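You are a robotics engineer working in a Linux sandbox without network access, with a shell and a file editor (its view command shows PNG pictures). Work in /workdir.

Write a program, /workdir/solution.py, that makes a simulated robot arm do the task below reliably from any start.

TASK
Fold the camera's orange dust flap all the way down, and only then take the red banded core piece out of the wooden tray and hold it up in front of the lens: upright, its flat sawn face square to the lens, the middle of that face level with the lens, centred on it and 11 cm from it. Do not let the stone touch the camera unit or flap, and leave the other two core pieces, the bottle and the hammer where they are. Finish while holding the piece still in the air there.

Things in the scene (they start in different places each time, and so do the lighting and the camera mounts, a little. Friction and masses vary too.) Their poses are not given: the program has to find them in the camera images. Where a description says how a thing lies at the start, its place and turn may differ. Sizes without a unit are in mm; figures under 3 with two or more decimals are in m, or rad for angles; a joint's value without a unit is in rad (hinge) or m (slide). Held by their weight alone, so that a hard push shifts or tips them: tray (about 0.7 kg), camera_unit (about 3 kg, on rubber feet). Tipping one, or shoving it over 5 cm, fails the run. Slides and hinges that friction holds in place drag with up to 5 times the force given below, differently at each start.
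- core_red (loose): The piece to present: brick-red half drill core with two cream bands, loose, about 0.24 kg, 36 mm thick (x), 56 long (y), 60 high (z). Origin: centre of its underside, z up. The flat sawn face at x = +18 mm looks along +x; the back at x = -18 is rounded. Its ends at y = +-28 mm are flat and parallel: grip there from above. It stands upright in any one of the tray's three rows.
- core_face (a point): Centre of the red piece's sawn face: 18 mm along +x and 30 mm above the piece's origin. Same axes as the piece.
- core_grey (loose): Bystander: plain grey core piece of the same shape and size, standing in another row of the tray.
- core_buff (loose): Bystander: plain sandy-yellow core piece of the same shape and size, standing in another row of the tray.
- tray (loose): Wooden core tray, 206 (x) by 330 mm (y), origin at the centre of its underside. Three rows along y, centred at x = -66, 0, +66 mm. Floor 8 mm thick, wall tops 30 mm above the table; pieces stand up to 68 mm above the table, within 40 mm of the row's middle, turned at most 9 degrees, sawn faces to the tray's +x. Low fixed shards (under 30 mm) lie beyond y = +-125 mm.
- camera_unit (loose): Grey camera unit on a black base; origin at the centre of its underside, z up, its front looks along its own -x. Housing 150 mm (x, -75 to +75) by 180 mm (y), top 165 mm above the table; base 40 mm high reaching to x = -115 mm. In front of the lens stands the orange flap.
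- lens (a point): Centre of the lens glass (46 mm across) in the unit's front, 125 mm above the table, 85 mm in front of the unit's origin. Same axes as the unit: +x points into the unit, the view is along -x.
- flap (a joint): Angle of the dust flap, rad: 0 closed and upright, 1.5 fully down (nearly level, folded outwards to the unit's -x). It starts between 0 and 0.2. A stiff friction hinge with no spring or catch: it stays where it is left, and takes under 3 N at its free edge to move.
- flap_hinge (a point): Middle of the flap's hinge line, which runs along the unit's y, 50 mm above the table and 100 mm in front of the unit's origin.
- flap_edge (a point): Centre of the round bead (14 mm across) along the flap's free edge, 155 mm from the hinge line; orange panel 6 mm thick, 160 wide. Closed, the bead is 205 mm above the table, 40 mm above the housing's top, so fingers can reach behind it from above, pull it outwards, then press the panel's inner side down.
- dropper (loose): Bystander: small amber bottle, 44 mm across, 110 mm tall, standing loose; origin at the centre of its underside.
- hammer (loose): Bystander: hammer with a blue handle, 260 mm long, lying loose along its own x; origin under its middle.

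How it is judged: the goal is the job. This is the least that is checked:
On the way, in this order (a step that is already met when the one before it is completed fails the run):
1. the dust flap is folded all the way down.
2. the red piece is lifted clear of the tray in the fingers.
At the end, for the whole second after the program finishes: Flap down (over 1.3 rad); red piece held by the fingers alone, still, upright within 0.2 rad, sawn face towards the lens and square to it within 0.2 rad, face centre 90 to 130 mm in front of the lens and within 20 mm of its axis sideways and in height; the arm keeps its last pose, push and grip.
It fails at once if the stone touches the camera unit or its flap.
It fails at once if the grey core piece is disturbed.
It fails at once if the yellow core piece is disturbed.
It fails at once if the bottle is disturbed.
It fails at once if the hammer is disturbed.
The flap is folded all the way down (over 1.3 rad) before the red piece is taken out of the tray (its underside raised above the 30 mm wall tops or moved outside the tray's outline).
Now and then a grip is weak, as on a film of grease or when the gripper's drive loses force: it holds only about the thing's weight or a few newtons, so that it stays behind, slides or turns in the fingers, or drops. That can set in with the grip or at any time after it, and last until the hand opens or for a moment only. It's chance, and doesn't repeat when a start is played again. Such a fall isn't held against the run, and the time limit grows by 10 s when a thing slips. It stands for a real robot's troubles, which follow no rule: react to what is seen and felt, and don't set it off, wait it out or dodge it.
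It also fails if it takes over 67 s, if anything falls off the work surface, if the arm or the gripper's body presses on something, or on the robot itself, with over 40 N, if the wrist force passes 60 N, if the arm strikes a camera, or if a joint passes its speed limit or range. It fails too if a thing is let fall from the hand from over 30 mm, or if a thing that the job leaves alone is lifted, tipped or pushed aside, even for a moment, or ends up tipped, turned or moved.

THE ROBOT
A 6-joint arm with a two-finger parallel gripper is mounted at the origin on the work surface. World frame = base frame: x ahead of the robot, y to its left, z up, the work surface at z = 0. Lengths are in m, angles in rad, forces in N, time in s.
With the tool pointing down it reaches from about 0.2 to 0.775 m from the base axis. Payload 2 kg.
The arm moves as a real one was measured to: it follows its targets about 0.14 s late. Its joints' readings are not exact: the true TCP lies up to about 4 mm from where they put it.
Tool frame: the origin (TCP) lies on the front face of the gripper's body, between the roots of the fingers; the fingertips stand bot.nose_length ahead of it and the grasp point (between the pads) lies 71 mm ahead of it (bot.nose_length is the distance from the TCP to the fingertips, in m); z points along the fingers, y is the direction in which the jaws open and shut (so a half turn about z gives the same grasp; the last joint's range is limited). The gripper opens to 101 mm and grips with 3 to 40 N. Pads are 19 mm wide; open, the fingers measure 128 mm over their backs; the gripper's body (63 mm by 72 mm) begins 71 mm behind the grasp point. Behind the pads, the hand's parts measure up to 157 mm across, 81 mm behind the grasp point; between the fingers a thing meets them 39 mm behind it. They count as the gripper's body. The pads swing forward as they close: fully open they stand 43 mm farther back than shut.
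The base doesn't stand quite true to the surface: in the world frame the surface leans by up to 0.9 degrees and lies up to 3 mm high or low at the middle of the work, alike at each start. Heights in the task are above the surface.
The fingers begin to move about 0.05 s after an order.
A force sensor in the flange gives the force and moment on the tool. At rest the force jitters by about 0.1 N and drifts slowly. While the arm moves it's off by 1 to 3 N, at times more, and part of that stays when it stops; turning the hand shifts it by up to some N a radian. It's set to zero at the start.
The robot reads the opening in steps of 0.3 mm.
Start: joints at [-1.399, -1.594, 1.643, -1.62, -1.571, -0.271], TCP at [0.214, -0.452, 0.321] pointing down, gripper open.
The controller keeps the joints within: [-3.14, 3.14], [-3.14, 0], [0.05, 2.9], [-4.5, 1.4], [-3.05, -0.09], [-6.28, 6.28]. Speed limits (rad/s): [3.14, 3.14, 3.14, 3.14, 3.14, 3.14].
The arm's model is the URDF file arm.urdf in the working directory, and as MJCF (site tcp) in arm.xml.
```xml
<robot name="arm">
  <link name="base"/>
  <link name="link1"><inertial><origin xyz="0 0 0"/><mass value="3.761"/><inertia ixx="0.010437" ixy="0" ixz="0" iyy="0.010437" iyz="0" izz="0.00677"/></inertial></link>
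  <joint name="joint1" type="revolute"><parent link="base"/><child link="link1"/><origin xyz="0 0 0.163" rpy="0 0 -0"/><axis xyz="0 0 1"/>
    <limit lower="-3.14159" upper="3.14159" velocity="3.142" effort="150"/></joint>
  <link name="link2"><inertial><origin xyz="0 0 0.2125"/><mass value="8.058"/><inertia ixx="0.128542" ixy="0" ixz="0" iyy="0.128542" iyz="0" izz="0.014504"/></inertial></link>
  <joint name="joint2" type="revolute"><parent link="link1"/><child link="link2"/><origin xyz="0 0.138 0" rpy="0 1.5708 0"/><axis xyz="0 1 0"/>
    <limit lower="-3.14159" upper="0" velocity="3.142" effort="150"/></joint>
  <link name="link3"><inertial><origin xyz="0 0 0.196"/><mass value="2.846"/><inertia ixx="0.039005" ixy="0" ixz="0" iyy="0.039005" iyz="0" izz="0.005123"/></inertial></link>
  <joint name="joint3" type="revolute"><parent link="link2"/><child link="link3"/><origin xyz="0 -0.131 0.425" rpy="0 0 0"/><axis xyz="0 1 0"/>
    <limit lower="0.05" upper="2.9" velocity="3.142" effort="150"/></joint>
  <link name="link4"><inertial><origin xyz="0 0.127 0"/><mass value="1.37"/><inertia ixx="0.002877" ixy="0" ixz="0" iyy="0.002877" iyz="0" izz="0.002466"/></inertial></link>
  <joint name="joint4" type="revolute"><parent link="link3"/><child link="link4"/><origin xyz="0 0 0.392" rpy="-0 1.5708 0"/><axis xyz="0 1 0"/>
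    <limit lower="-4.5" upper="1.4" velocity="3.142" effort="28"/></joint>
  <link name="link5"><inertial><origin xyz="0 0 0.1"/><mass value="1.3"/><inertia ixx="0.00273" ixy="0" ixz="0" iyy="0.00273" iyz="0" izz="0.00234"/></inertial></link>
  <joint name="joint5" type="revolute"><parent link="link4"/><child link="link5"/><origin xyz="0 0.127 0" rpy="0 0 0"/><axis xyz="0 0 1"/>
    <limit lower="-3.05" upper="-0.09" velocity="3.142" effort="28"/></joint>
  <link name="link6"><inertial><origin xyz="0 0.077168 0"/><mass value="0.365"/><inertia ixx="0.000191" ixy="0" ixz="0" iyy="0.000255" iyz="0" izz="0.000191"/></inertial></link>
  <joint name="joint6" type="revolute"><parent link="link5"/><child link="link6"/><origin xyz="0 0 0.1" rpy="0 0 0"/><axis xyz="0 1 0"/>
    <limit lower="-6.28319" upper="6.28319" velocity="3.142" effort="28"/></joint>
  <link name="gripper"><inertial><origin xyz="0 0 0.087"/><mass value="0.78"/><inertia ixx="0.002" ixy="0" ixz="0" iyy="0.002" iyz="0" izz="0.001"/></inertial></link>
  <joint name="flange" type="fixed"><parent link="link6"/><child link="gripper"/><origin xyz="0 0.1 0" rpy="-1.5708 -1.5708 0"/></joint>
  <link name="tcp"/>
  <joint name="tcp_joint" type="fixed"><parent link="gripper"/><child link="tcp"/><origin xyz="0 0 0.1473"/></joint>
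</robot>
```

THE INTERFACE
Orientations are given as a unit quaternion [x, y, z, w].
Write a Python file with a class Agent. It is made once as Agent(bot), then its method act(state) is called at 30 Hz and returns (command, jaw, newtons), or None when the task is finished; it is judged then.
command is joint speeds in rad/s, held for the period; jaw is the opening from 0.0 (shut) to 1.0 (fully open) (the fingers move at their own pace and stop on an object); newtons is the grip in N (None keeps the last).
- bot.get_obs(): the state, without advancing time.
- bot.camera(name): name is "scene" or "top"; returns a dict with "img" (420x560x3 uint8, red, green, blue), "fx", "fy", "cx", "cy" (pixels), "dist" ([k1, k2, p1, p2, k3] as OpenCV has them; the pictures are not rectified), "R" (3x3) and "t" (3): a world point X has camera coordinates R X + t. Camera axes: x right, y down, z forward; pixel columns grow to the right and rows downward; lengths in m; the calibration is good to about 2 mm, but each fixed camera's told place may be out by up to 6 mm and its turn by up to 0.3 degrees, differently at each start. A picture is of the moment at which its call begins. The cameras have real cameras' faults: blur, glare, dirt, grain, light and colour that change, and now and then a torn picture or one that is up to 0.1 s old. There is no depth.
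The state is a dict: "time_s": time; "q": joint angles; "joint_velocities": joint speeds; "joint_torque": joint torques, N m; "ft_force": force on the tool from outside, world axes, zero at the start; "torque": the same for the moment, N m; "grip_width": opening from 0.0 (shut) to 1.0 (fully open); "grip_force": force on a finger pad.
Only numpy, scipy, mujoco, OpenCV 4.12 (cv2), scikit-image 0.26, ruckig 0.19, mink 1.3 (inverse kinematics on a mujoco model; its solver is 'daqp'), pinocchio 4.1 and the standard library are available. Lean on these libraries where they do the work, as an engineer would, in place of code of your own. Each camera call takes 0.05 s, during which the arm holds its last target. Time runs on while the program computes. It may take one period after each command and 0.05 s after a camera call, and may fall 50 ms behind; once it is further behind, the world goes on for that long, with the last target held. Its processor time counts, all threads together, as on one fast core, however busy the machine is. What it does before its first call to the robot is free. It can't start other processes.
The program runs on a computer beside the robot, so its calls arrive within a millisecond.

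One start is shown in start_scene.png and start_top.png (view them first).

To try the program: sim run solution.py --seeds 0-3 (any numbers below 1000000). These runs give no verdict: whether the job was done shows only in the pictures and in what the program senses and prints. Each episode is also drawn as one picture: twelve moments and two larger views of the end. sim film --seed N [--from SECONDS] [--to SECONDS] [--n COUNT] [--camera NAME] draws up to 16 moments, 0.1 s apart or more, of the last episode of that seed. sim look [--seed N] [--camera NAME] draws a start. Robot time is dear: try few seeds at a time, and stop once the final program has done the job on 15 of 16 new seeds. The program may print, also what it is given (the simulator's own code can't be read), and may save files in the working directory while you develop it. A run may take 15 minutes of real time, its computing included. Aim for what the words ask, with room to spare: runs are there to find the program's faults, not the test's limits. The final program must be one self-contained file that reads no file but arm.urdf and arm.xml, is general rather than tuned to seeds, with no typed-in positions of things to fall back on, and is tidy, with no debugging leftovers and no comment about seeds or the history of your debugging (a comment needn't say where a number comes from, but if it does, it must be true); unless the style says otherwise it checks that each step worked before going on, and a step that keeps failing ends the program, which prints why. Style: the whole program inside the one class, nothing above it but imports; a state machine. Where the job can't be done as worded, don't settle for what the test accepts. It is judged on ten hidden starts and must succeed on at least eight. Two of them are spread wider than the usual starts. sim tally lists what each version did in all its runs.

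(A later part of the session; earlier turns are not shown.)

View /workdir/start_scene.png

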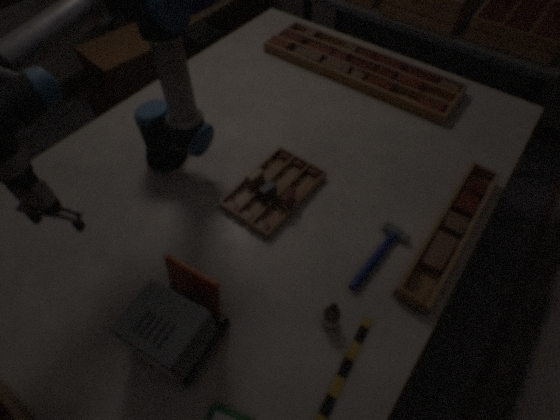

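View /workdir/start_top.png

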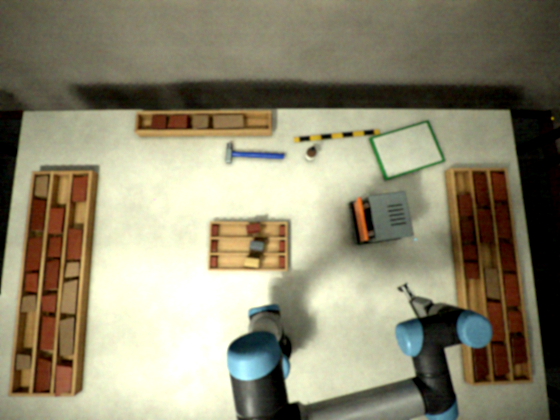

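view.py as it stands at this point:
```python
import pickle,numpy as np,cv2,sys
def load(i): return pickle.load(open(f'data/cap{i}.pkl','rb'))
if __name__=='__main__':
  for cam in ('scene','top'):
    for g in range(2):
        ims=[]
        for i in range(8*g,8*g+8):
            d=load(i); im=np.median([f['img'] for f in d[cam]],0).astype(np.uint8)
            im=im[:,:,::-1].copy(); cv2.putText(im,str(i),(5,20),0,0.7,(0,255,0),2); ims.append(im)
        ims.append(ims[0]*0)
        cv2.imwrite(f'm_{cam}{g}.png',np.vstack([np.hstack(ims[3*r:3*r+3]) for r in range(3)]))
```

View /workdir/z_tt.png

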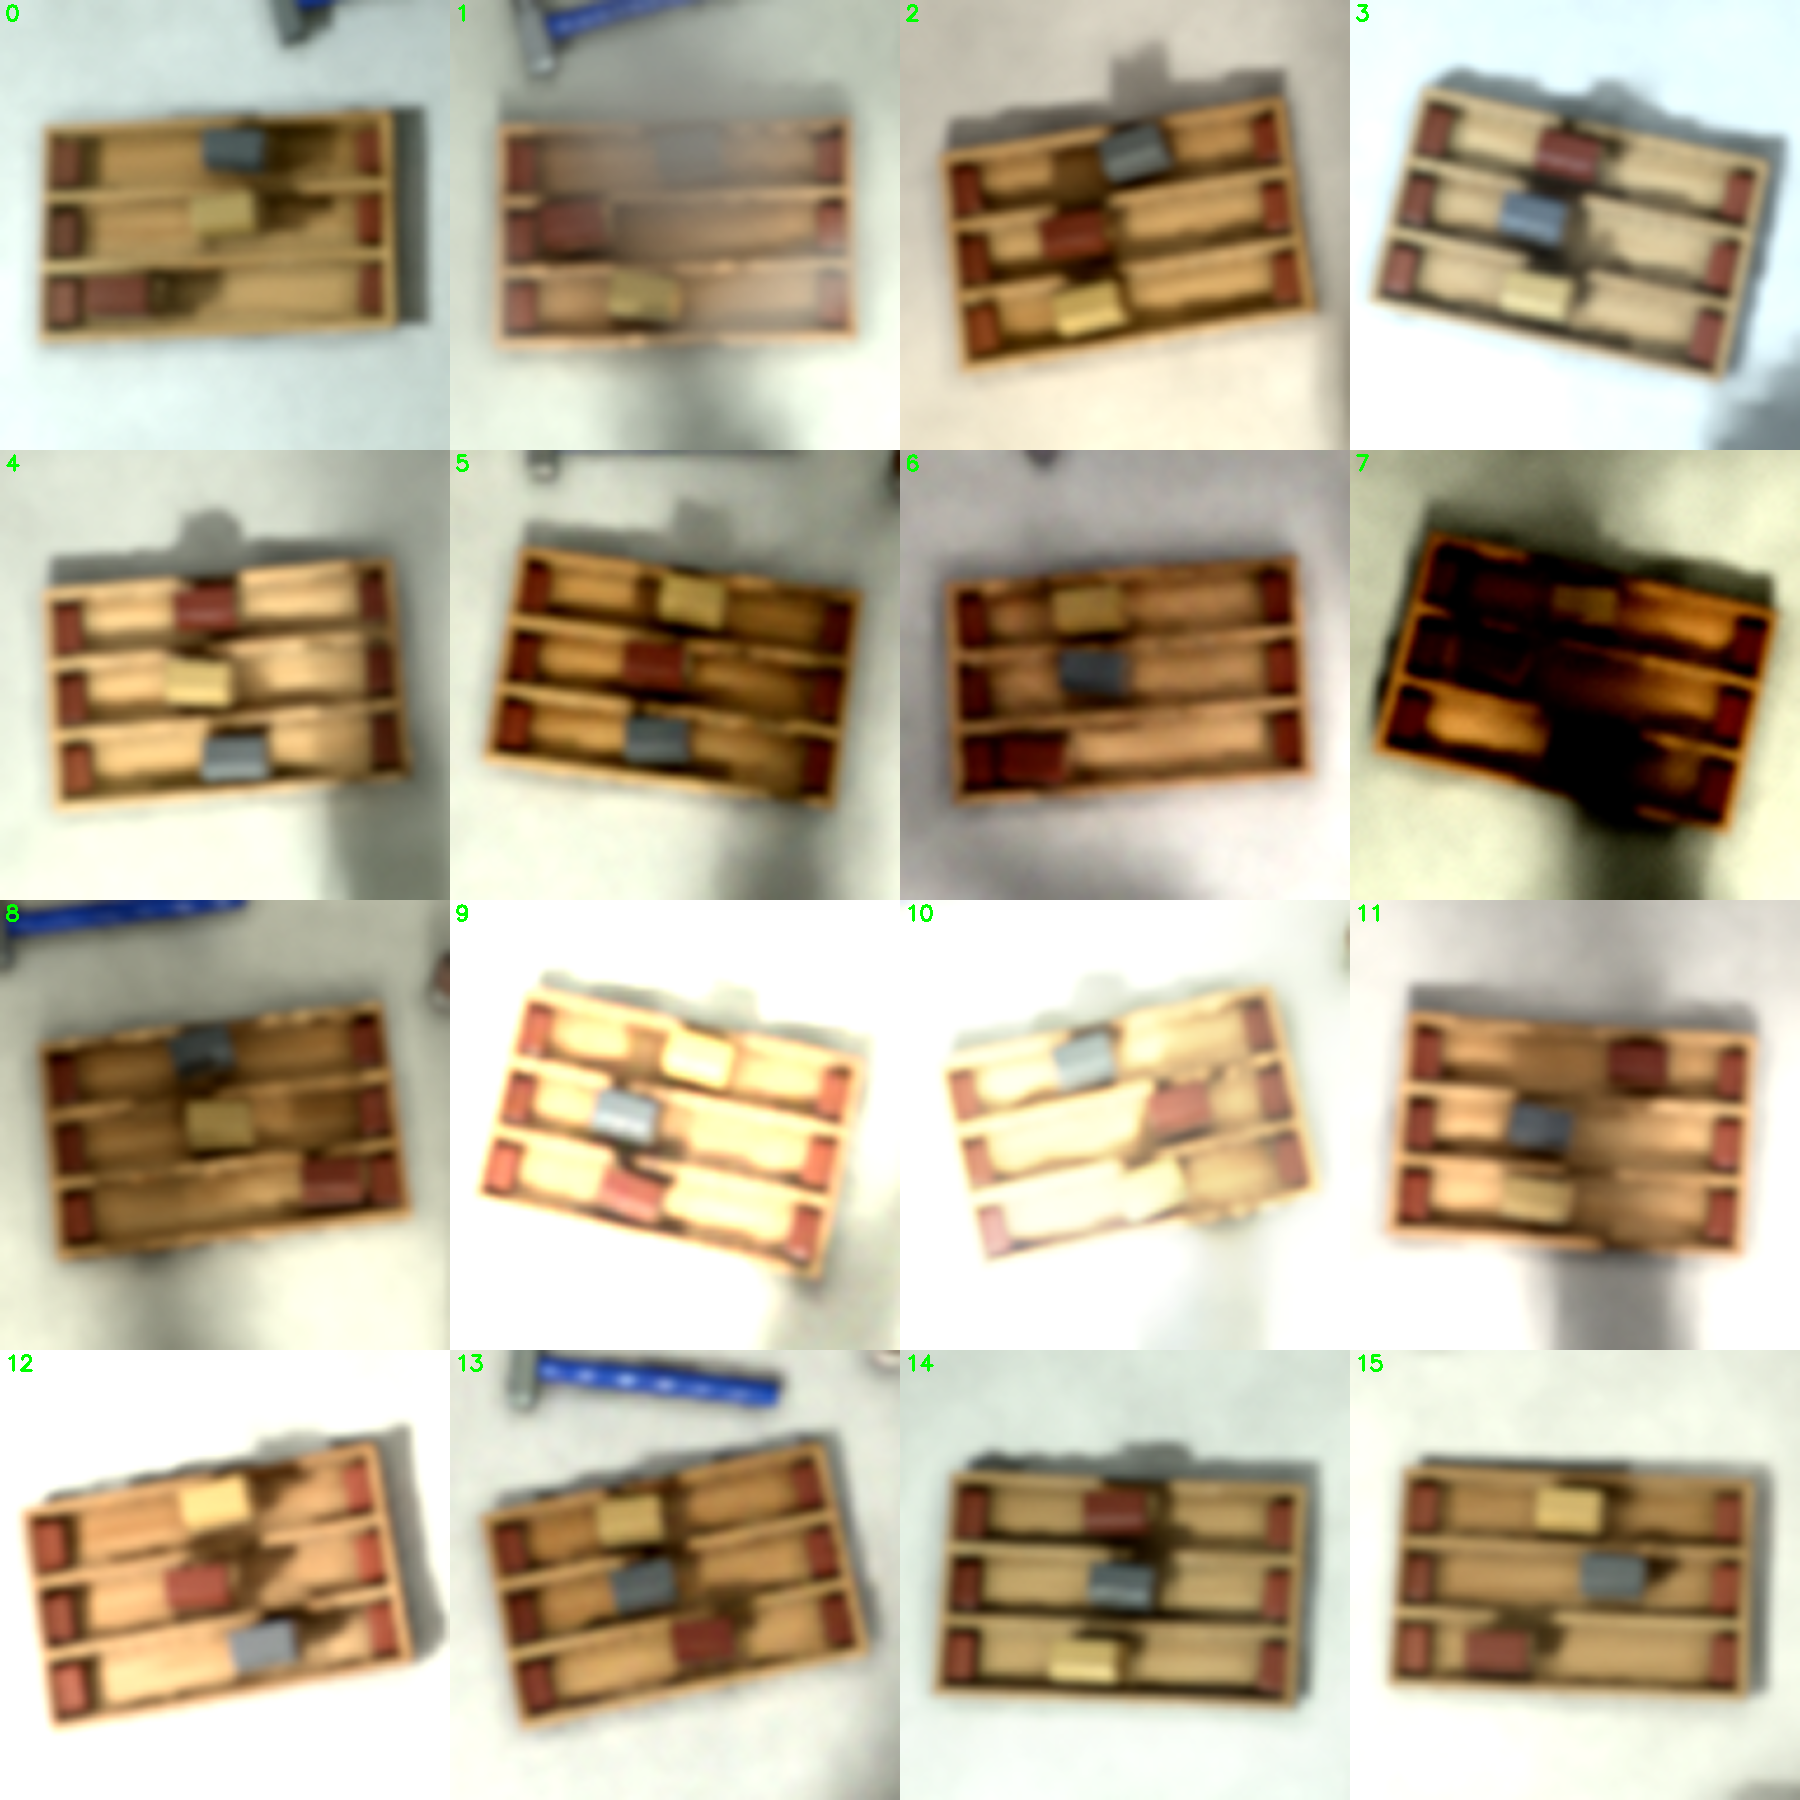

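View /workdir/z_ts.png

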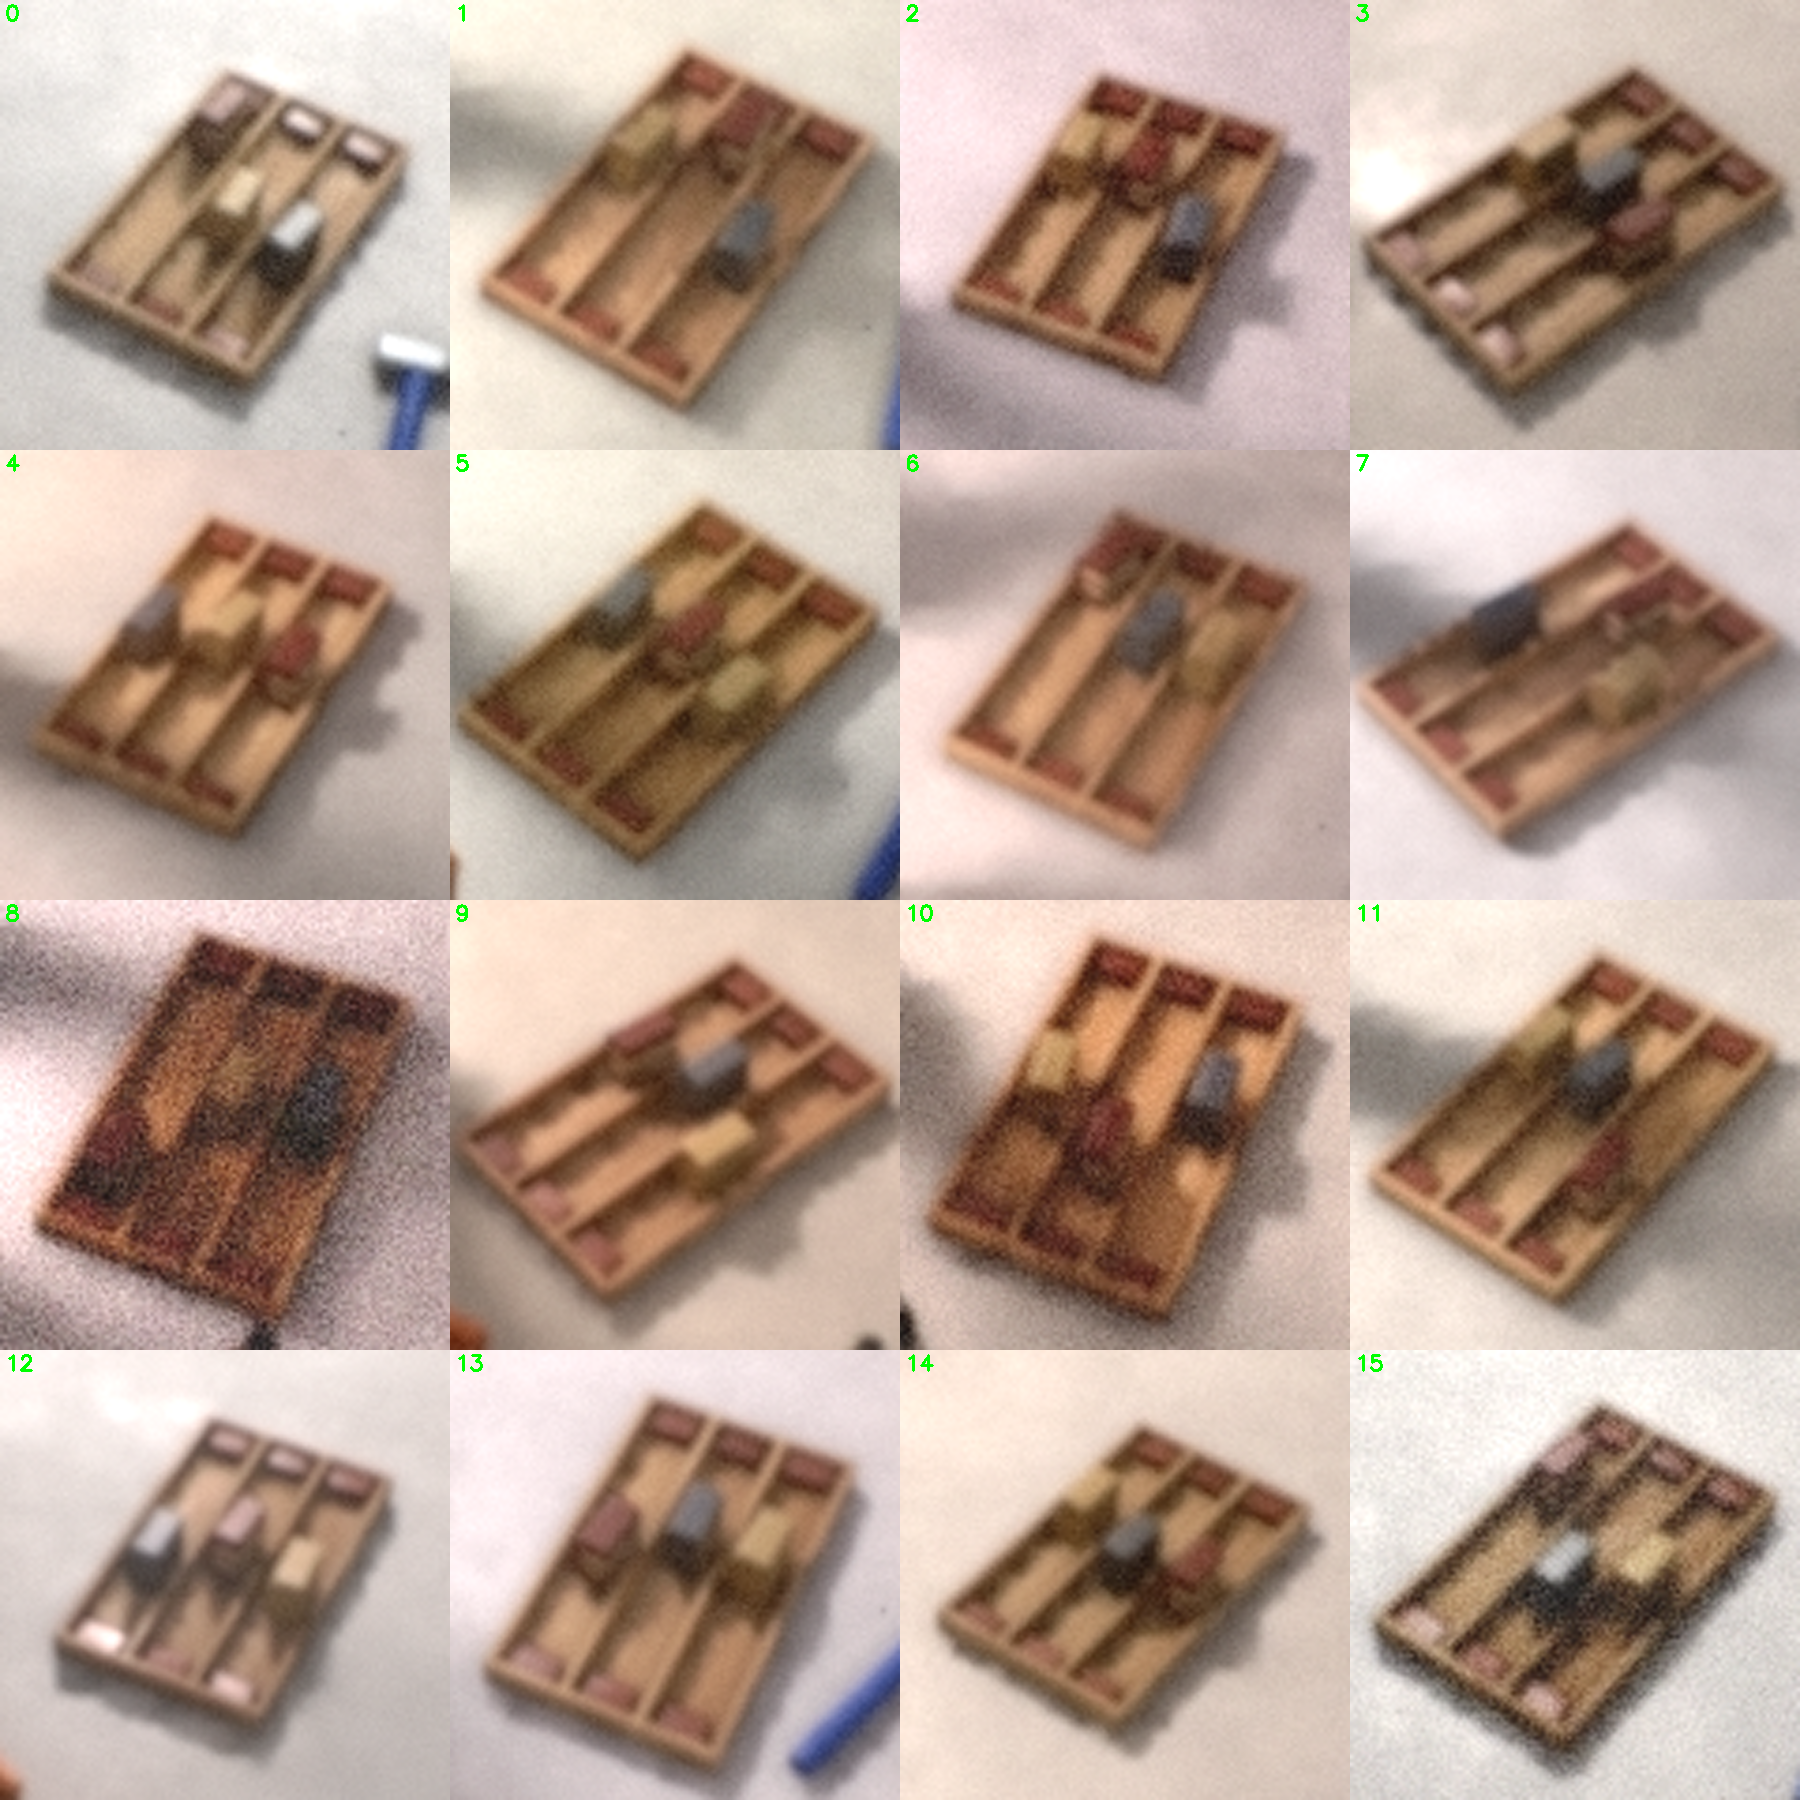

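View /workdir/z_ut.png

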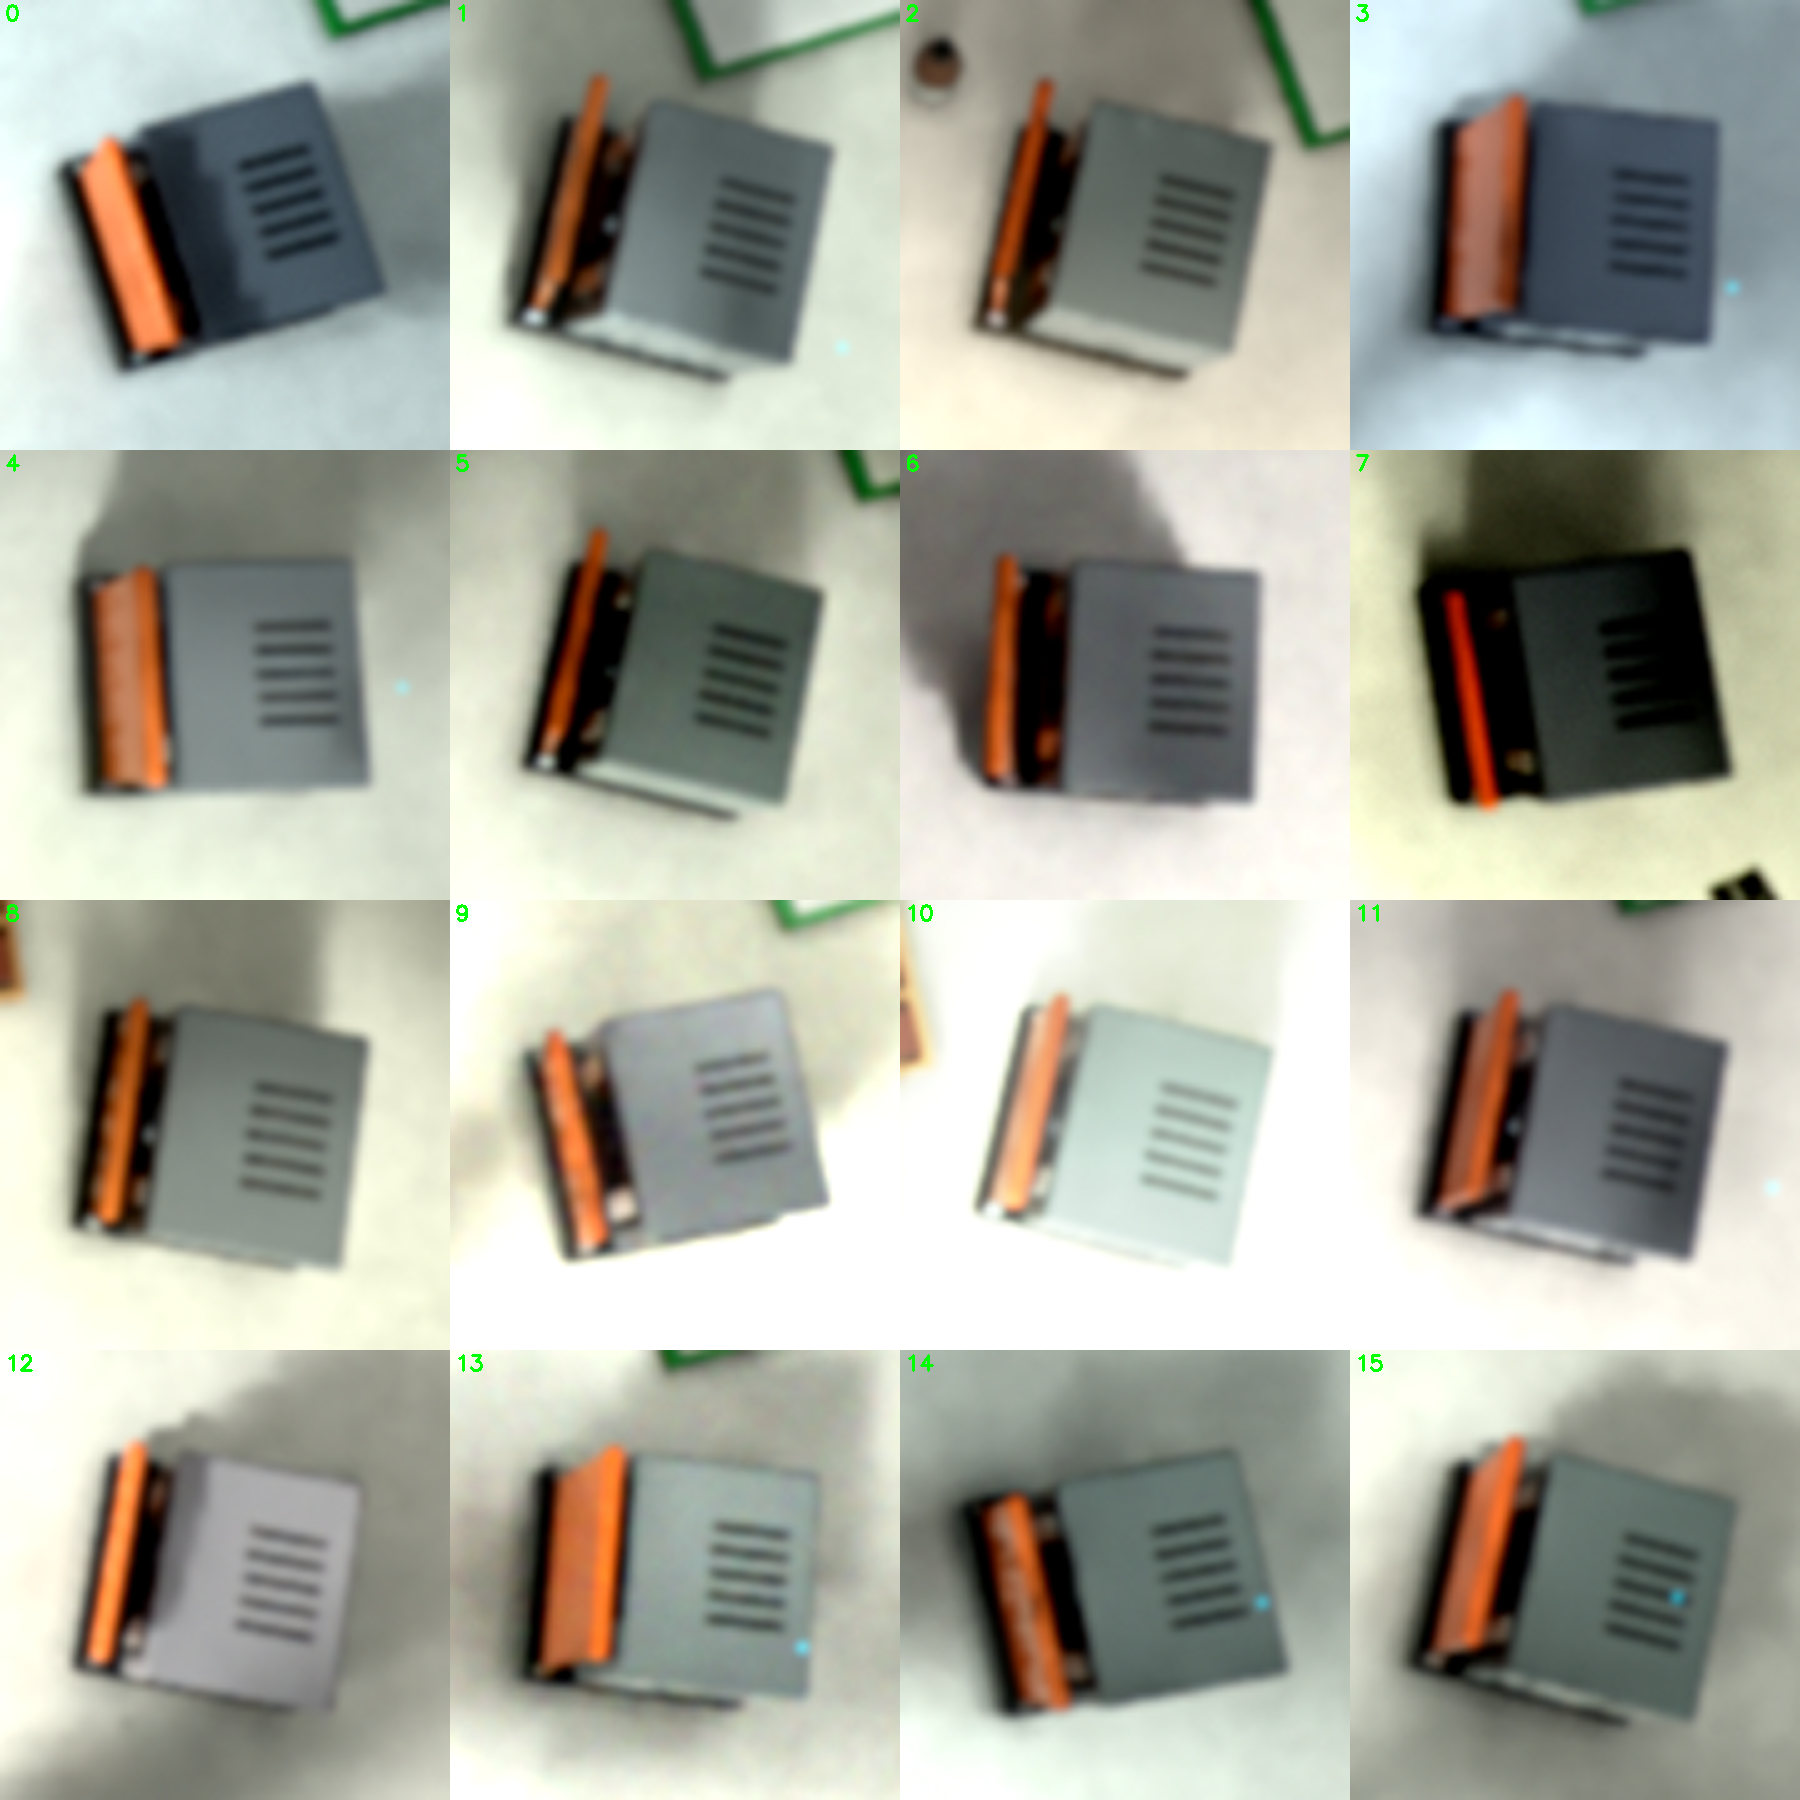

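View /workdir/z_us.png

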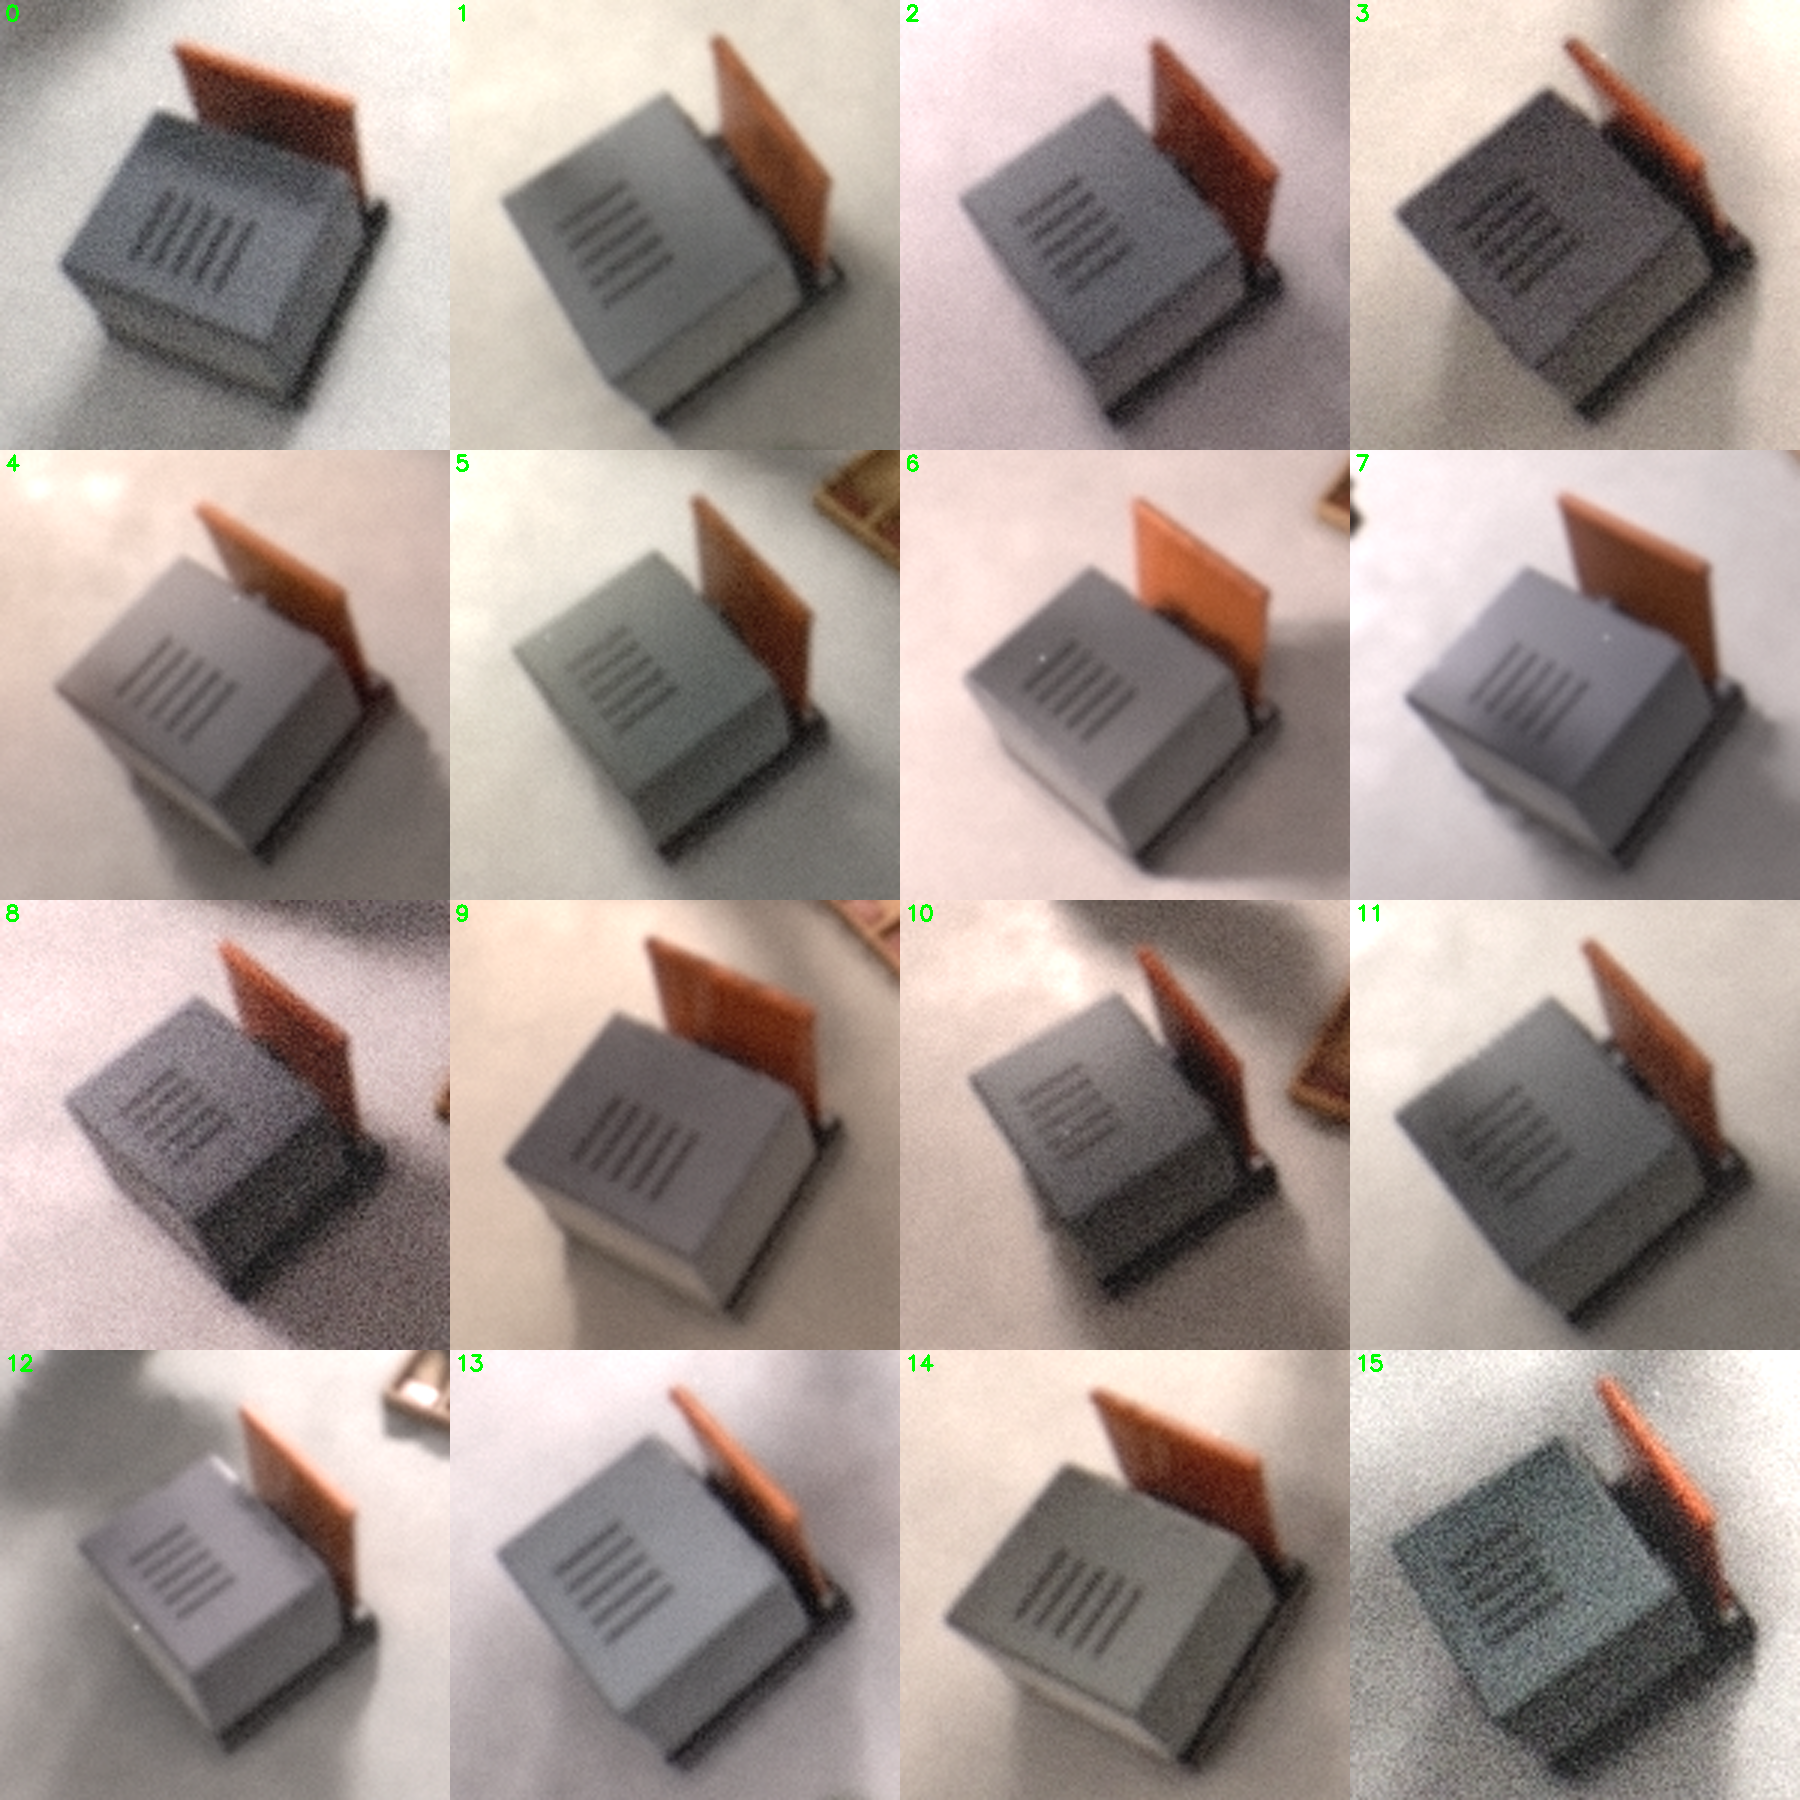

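```bash
cd /workdir; sim look --seed 3; sim film --seed 3 --n 2; ls -la pics; sim look --seed 3 --camera x; python -c "
from view import *
for i in range(16):
    d=load(i)
    print(i,[np.round(-d[c][0]['R'].T@d[c][0]['t'],3) for c in ('scene','top')],[np.round([f['img'].mean() for f in d[c]],1) for c in ('scene','top')])
"
```

```text
picture: /workdir/pics/look_1.png
picture: /workdir/pics/part_0_3.png
total 700
drwxr-xr-x 2 agent agent   4096 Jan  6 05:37 .
drwxr-xr-x 4 agent agent   4096 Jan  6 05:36 ..
-rw-r--r-- 1 agent agent 313348 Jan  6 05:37 look_1.png
-rw-r--r-- 1 agent agent 391400 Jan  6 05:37 part_0_3.png
0 [array([ 0.928, -0.55 ,  0.987]), array([ 0.366, -0.017,  1.287])] [array([35.9, 35.5, 36.1, 35.9, 35.4, 36.5]), array([83.6, 83.6, 83.6, 83.6, 83.6, 83.6])]
1 [array([ 0.926, -0.528,  1.025]), array([ 0.383, -0.028,  1.266])] [array([58.4, 57.3, 57.2, 59. , 59.2, 56.7]), array([121.5, 121.5, 121.5, 121.5, 121.5, 121.5])]
2 [array([ 0.942, -0.513,  1.011]), array([ 0.367, -0.03 ,  1.291])] [array([36.9, 35.8, 36.3, 38. , 38.3, 37. ]), array([97.2, 96.7, 96.3, 96.5, 97. , 97.2])]
3 [array([ 0.932, -0.541,  1.011]), array([ 0.376, -0.005,  1.278])] [array([37.5, 37.3, 37.5, 37.6, 37.6, 36.4]), array([129.7, 129.7, 129.7, 129.7, 129.7, 129.7])]
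4 [array([ 0.944, -0.538,  1.012]), array([ 0.39 , -0.017,  1.293])] [array([54.5, 53.9, 53.7, 53.5, 53.4, 51.3]), array([129. , 129.1, 129. , 129.1, 129. , 128.9])]
5 [array([ 0.945, -0.522,  1.01 ]), array([ 0.377, -0.   ,  1.292])] [array([46.1, 46.1, 45.5, 45.7, 45.8, 46. ]), array([70.1, 69.9, 69.5, 69.7, 70. , 70.1])]
6 [array([ 0.927, -0.534,  1.017]), array([ 0.403, -0.031,  1.281])] [array([63.8, 63.1, 61.9, 63.1, 63.1, 63.1]), array([97.6, 98. , 98.5, 98.5, 97.9, 97.6])]
7 [array([ 0.959, -0.529,  0.985]), array([ 0.398, -0.009,  1.283])] [array([71.8, 71.7, 71.3, 71.1, 71.2, 71.3]), array([30.3, 30.2, 30.8, 31.4, 31.2, 30.5])]
8 [array([ 0.92 , -0.546,  0.986]), array([ 0.363, -0.027,  1.271])] [array([22.3, 23. , 21.5, 22.2, 22. , 21.9]), array([113.8, 113.8, 113.9, 114. , 113.9, 113.8])]
9 [array([ 0.933, -0.521,  0.997]), array([ 0.376, -0.018,  1.292])] [array([56. , 54.9, 56. , 56. , 54.3, 56. ]), array([174.8, 174.6, 174.7, 174.8, 174.7, 174.7])]
10 [array([ 0.92 , -0.512,  1.01 ]), array([ 0.373, -0.025,  1.298])] [array([30.4, 31.4, 31.1, 30.8, 30.5, 31.5]), array([195.8, 195.5, 194.4, 193.3, 193.7, 195.5])]
11 [array([ 0.929, -0.523,  1.009]), array([ 0.403, -0.027,  1.297])] [array([41.5, 41.5, 42.2, 43.9, 41.5, 41.5]), array([128., 128., 128., 128., 128., 128.])]
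12 [array([ 0.932, -0.522,  1.02 ]), array([ 0.385, -0.011,  1.28 ])] [array([55.9, 56.7, 57.2, 58.7, 58. , 59.5]), array([140.5, 140.5, 140.5, 140.5, 140.5, 140.5])]
13 [array([ 0.95 , -0.527,  1.014]), array([ 0.4  , -0.02 ,  1.294])] [array([55. , 54.9, 53.4, 54.9, 54.9, 54.8]), array([92.7, 92.7, 92.7, 92.6, 92.5, 92.8])]
14 [array([ 0.944, -0.539,  1.004]), array([ 0.397, -0.018,  1.285])] [array([45.1, 46.6, 47.5, 46.7, 45.1, 44.9]), array([110.3, 109.1, 106.8, 106.3, 108.4, 110.1])]
15 [array([ 0.927, -0.553,  0.997]), array([ 0.373, -0.013,  1.292])] [array([24.3, 24.1, 24.1, 24.1, 22.8, 24.3]), array([116.1, 116.1, 116.1, 116.1, 116.1, 116. ])]
refused: cameras: scene, top
```

View /workdir/pics/part_0_3.png

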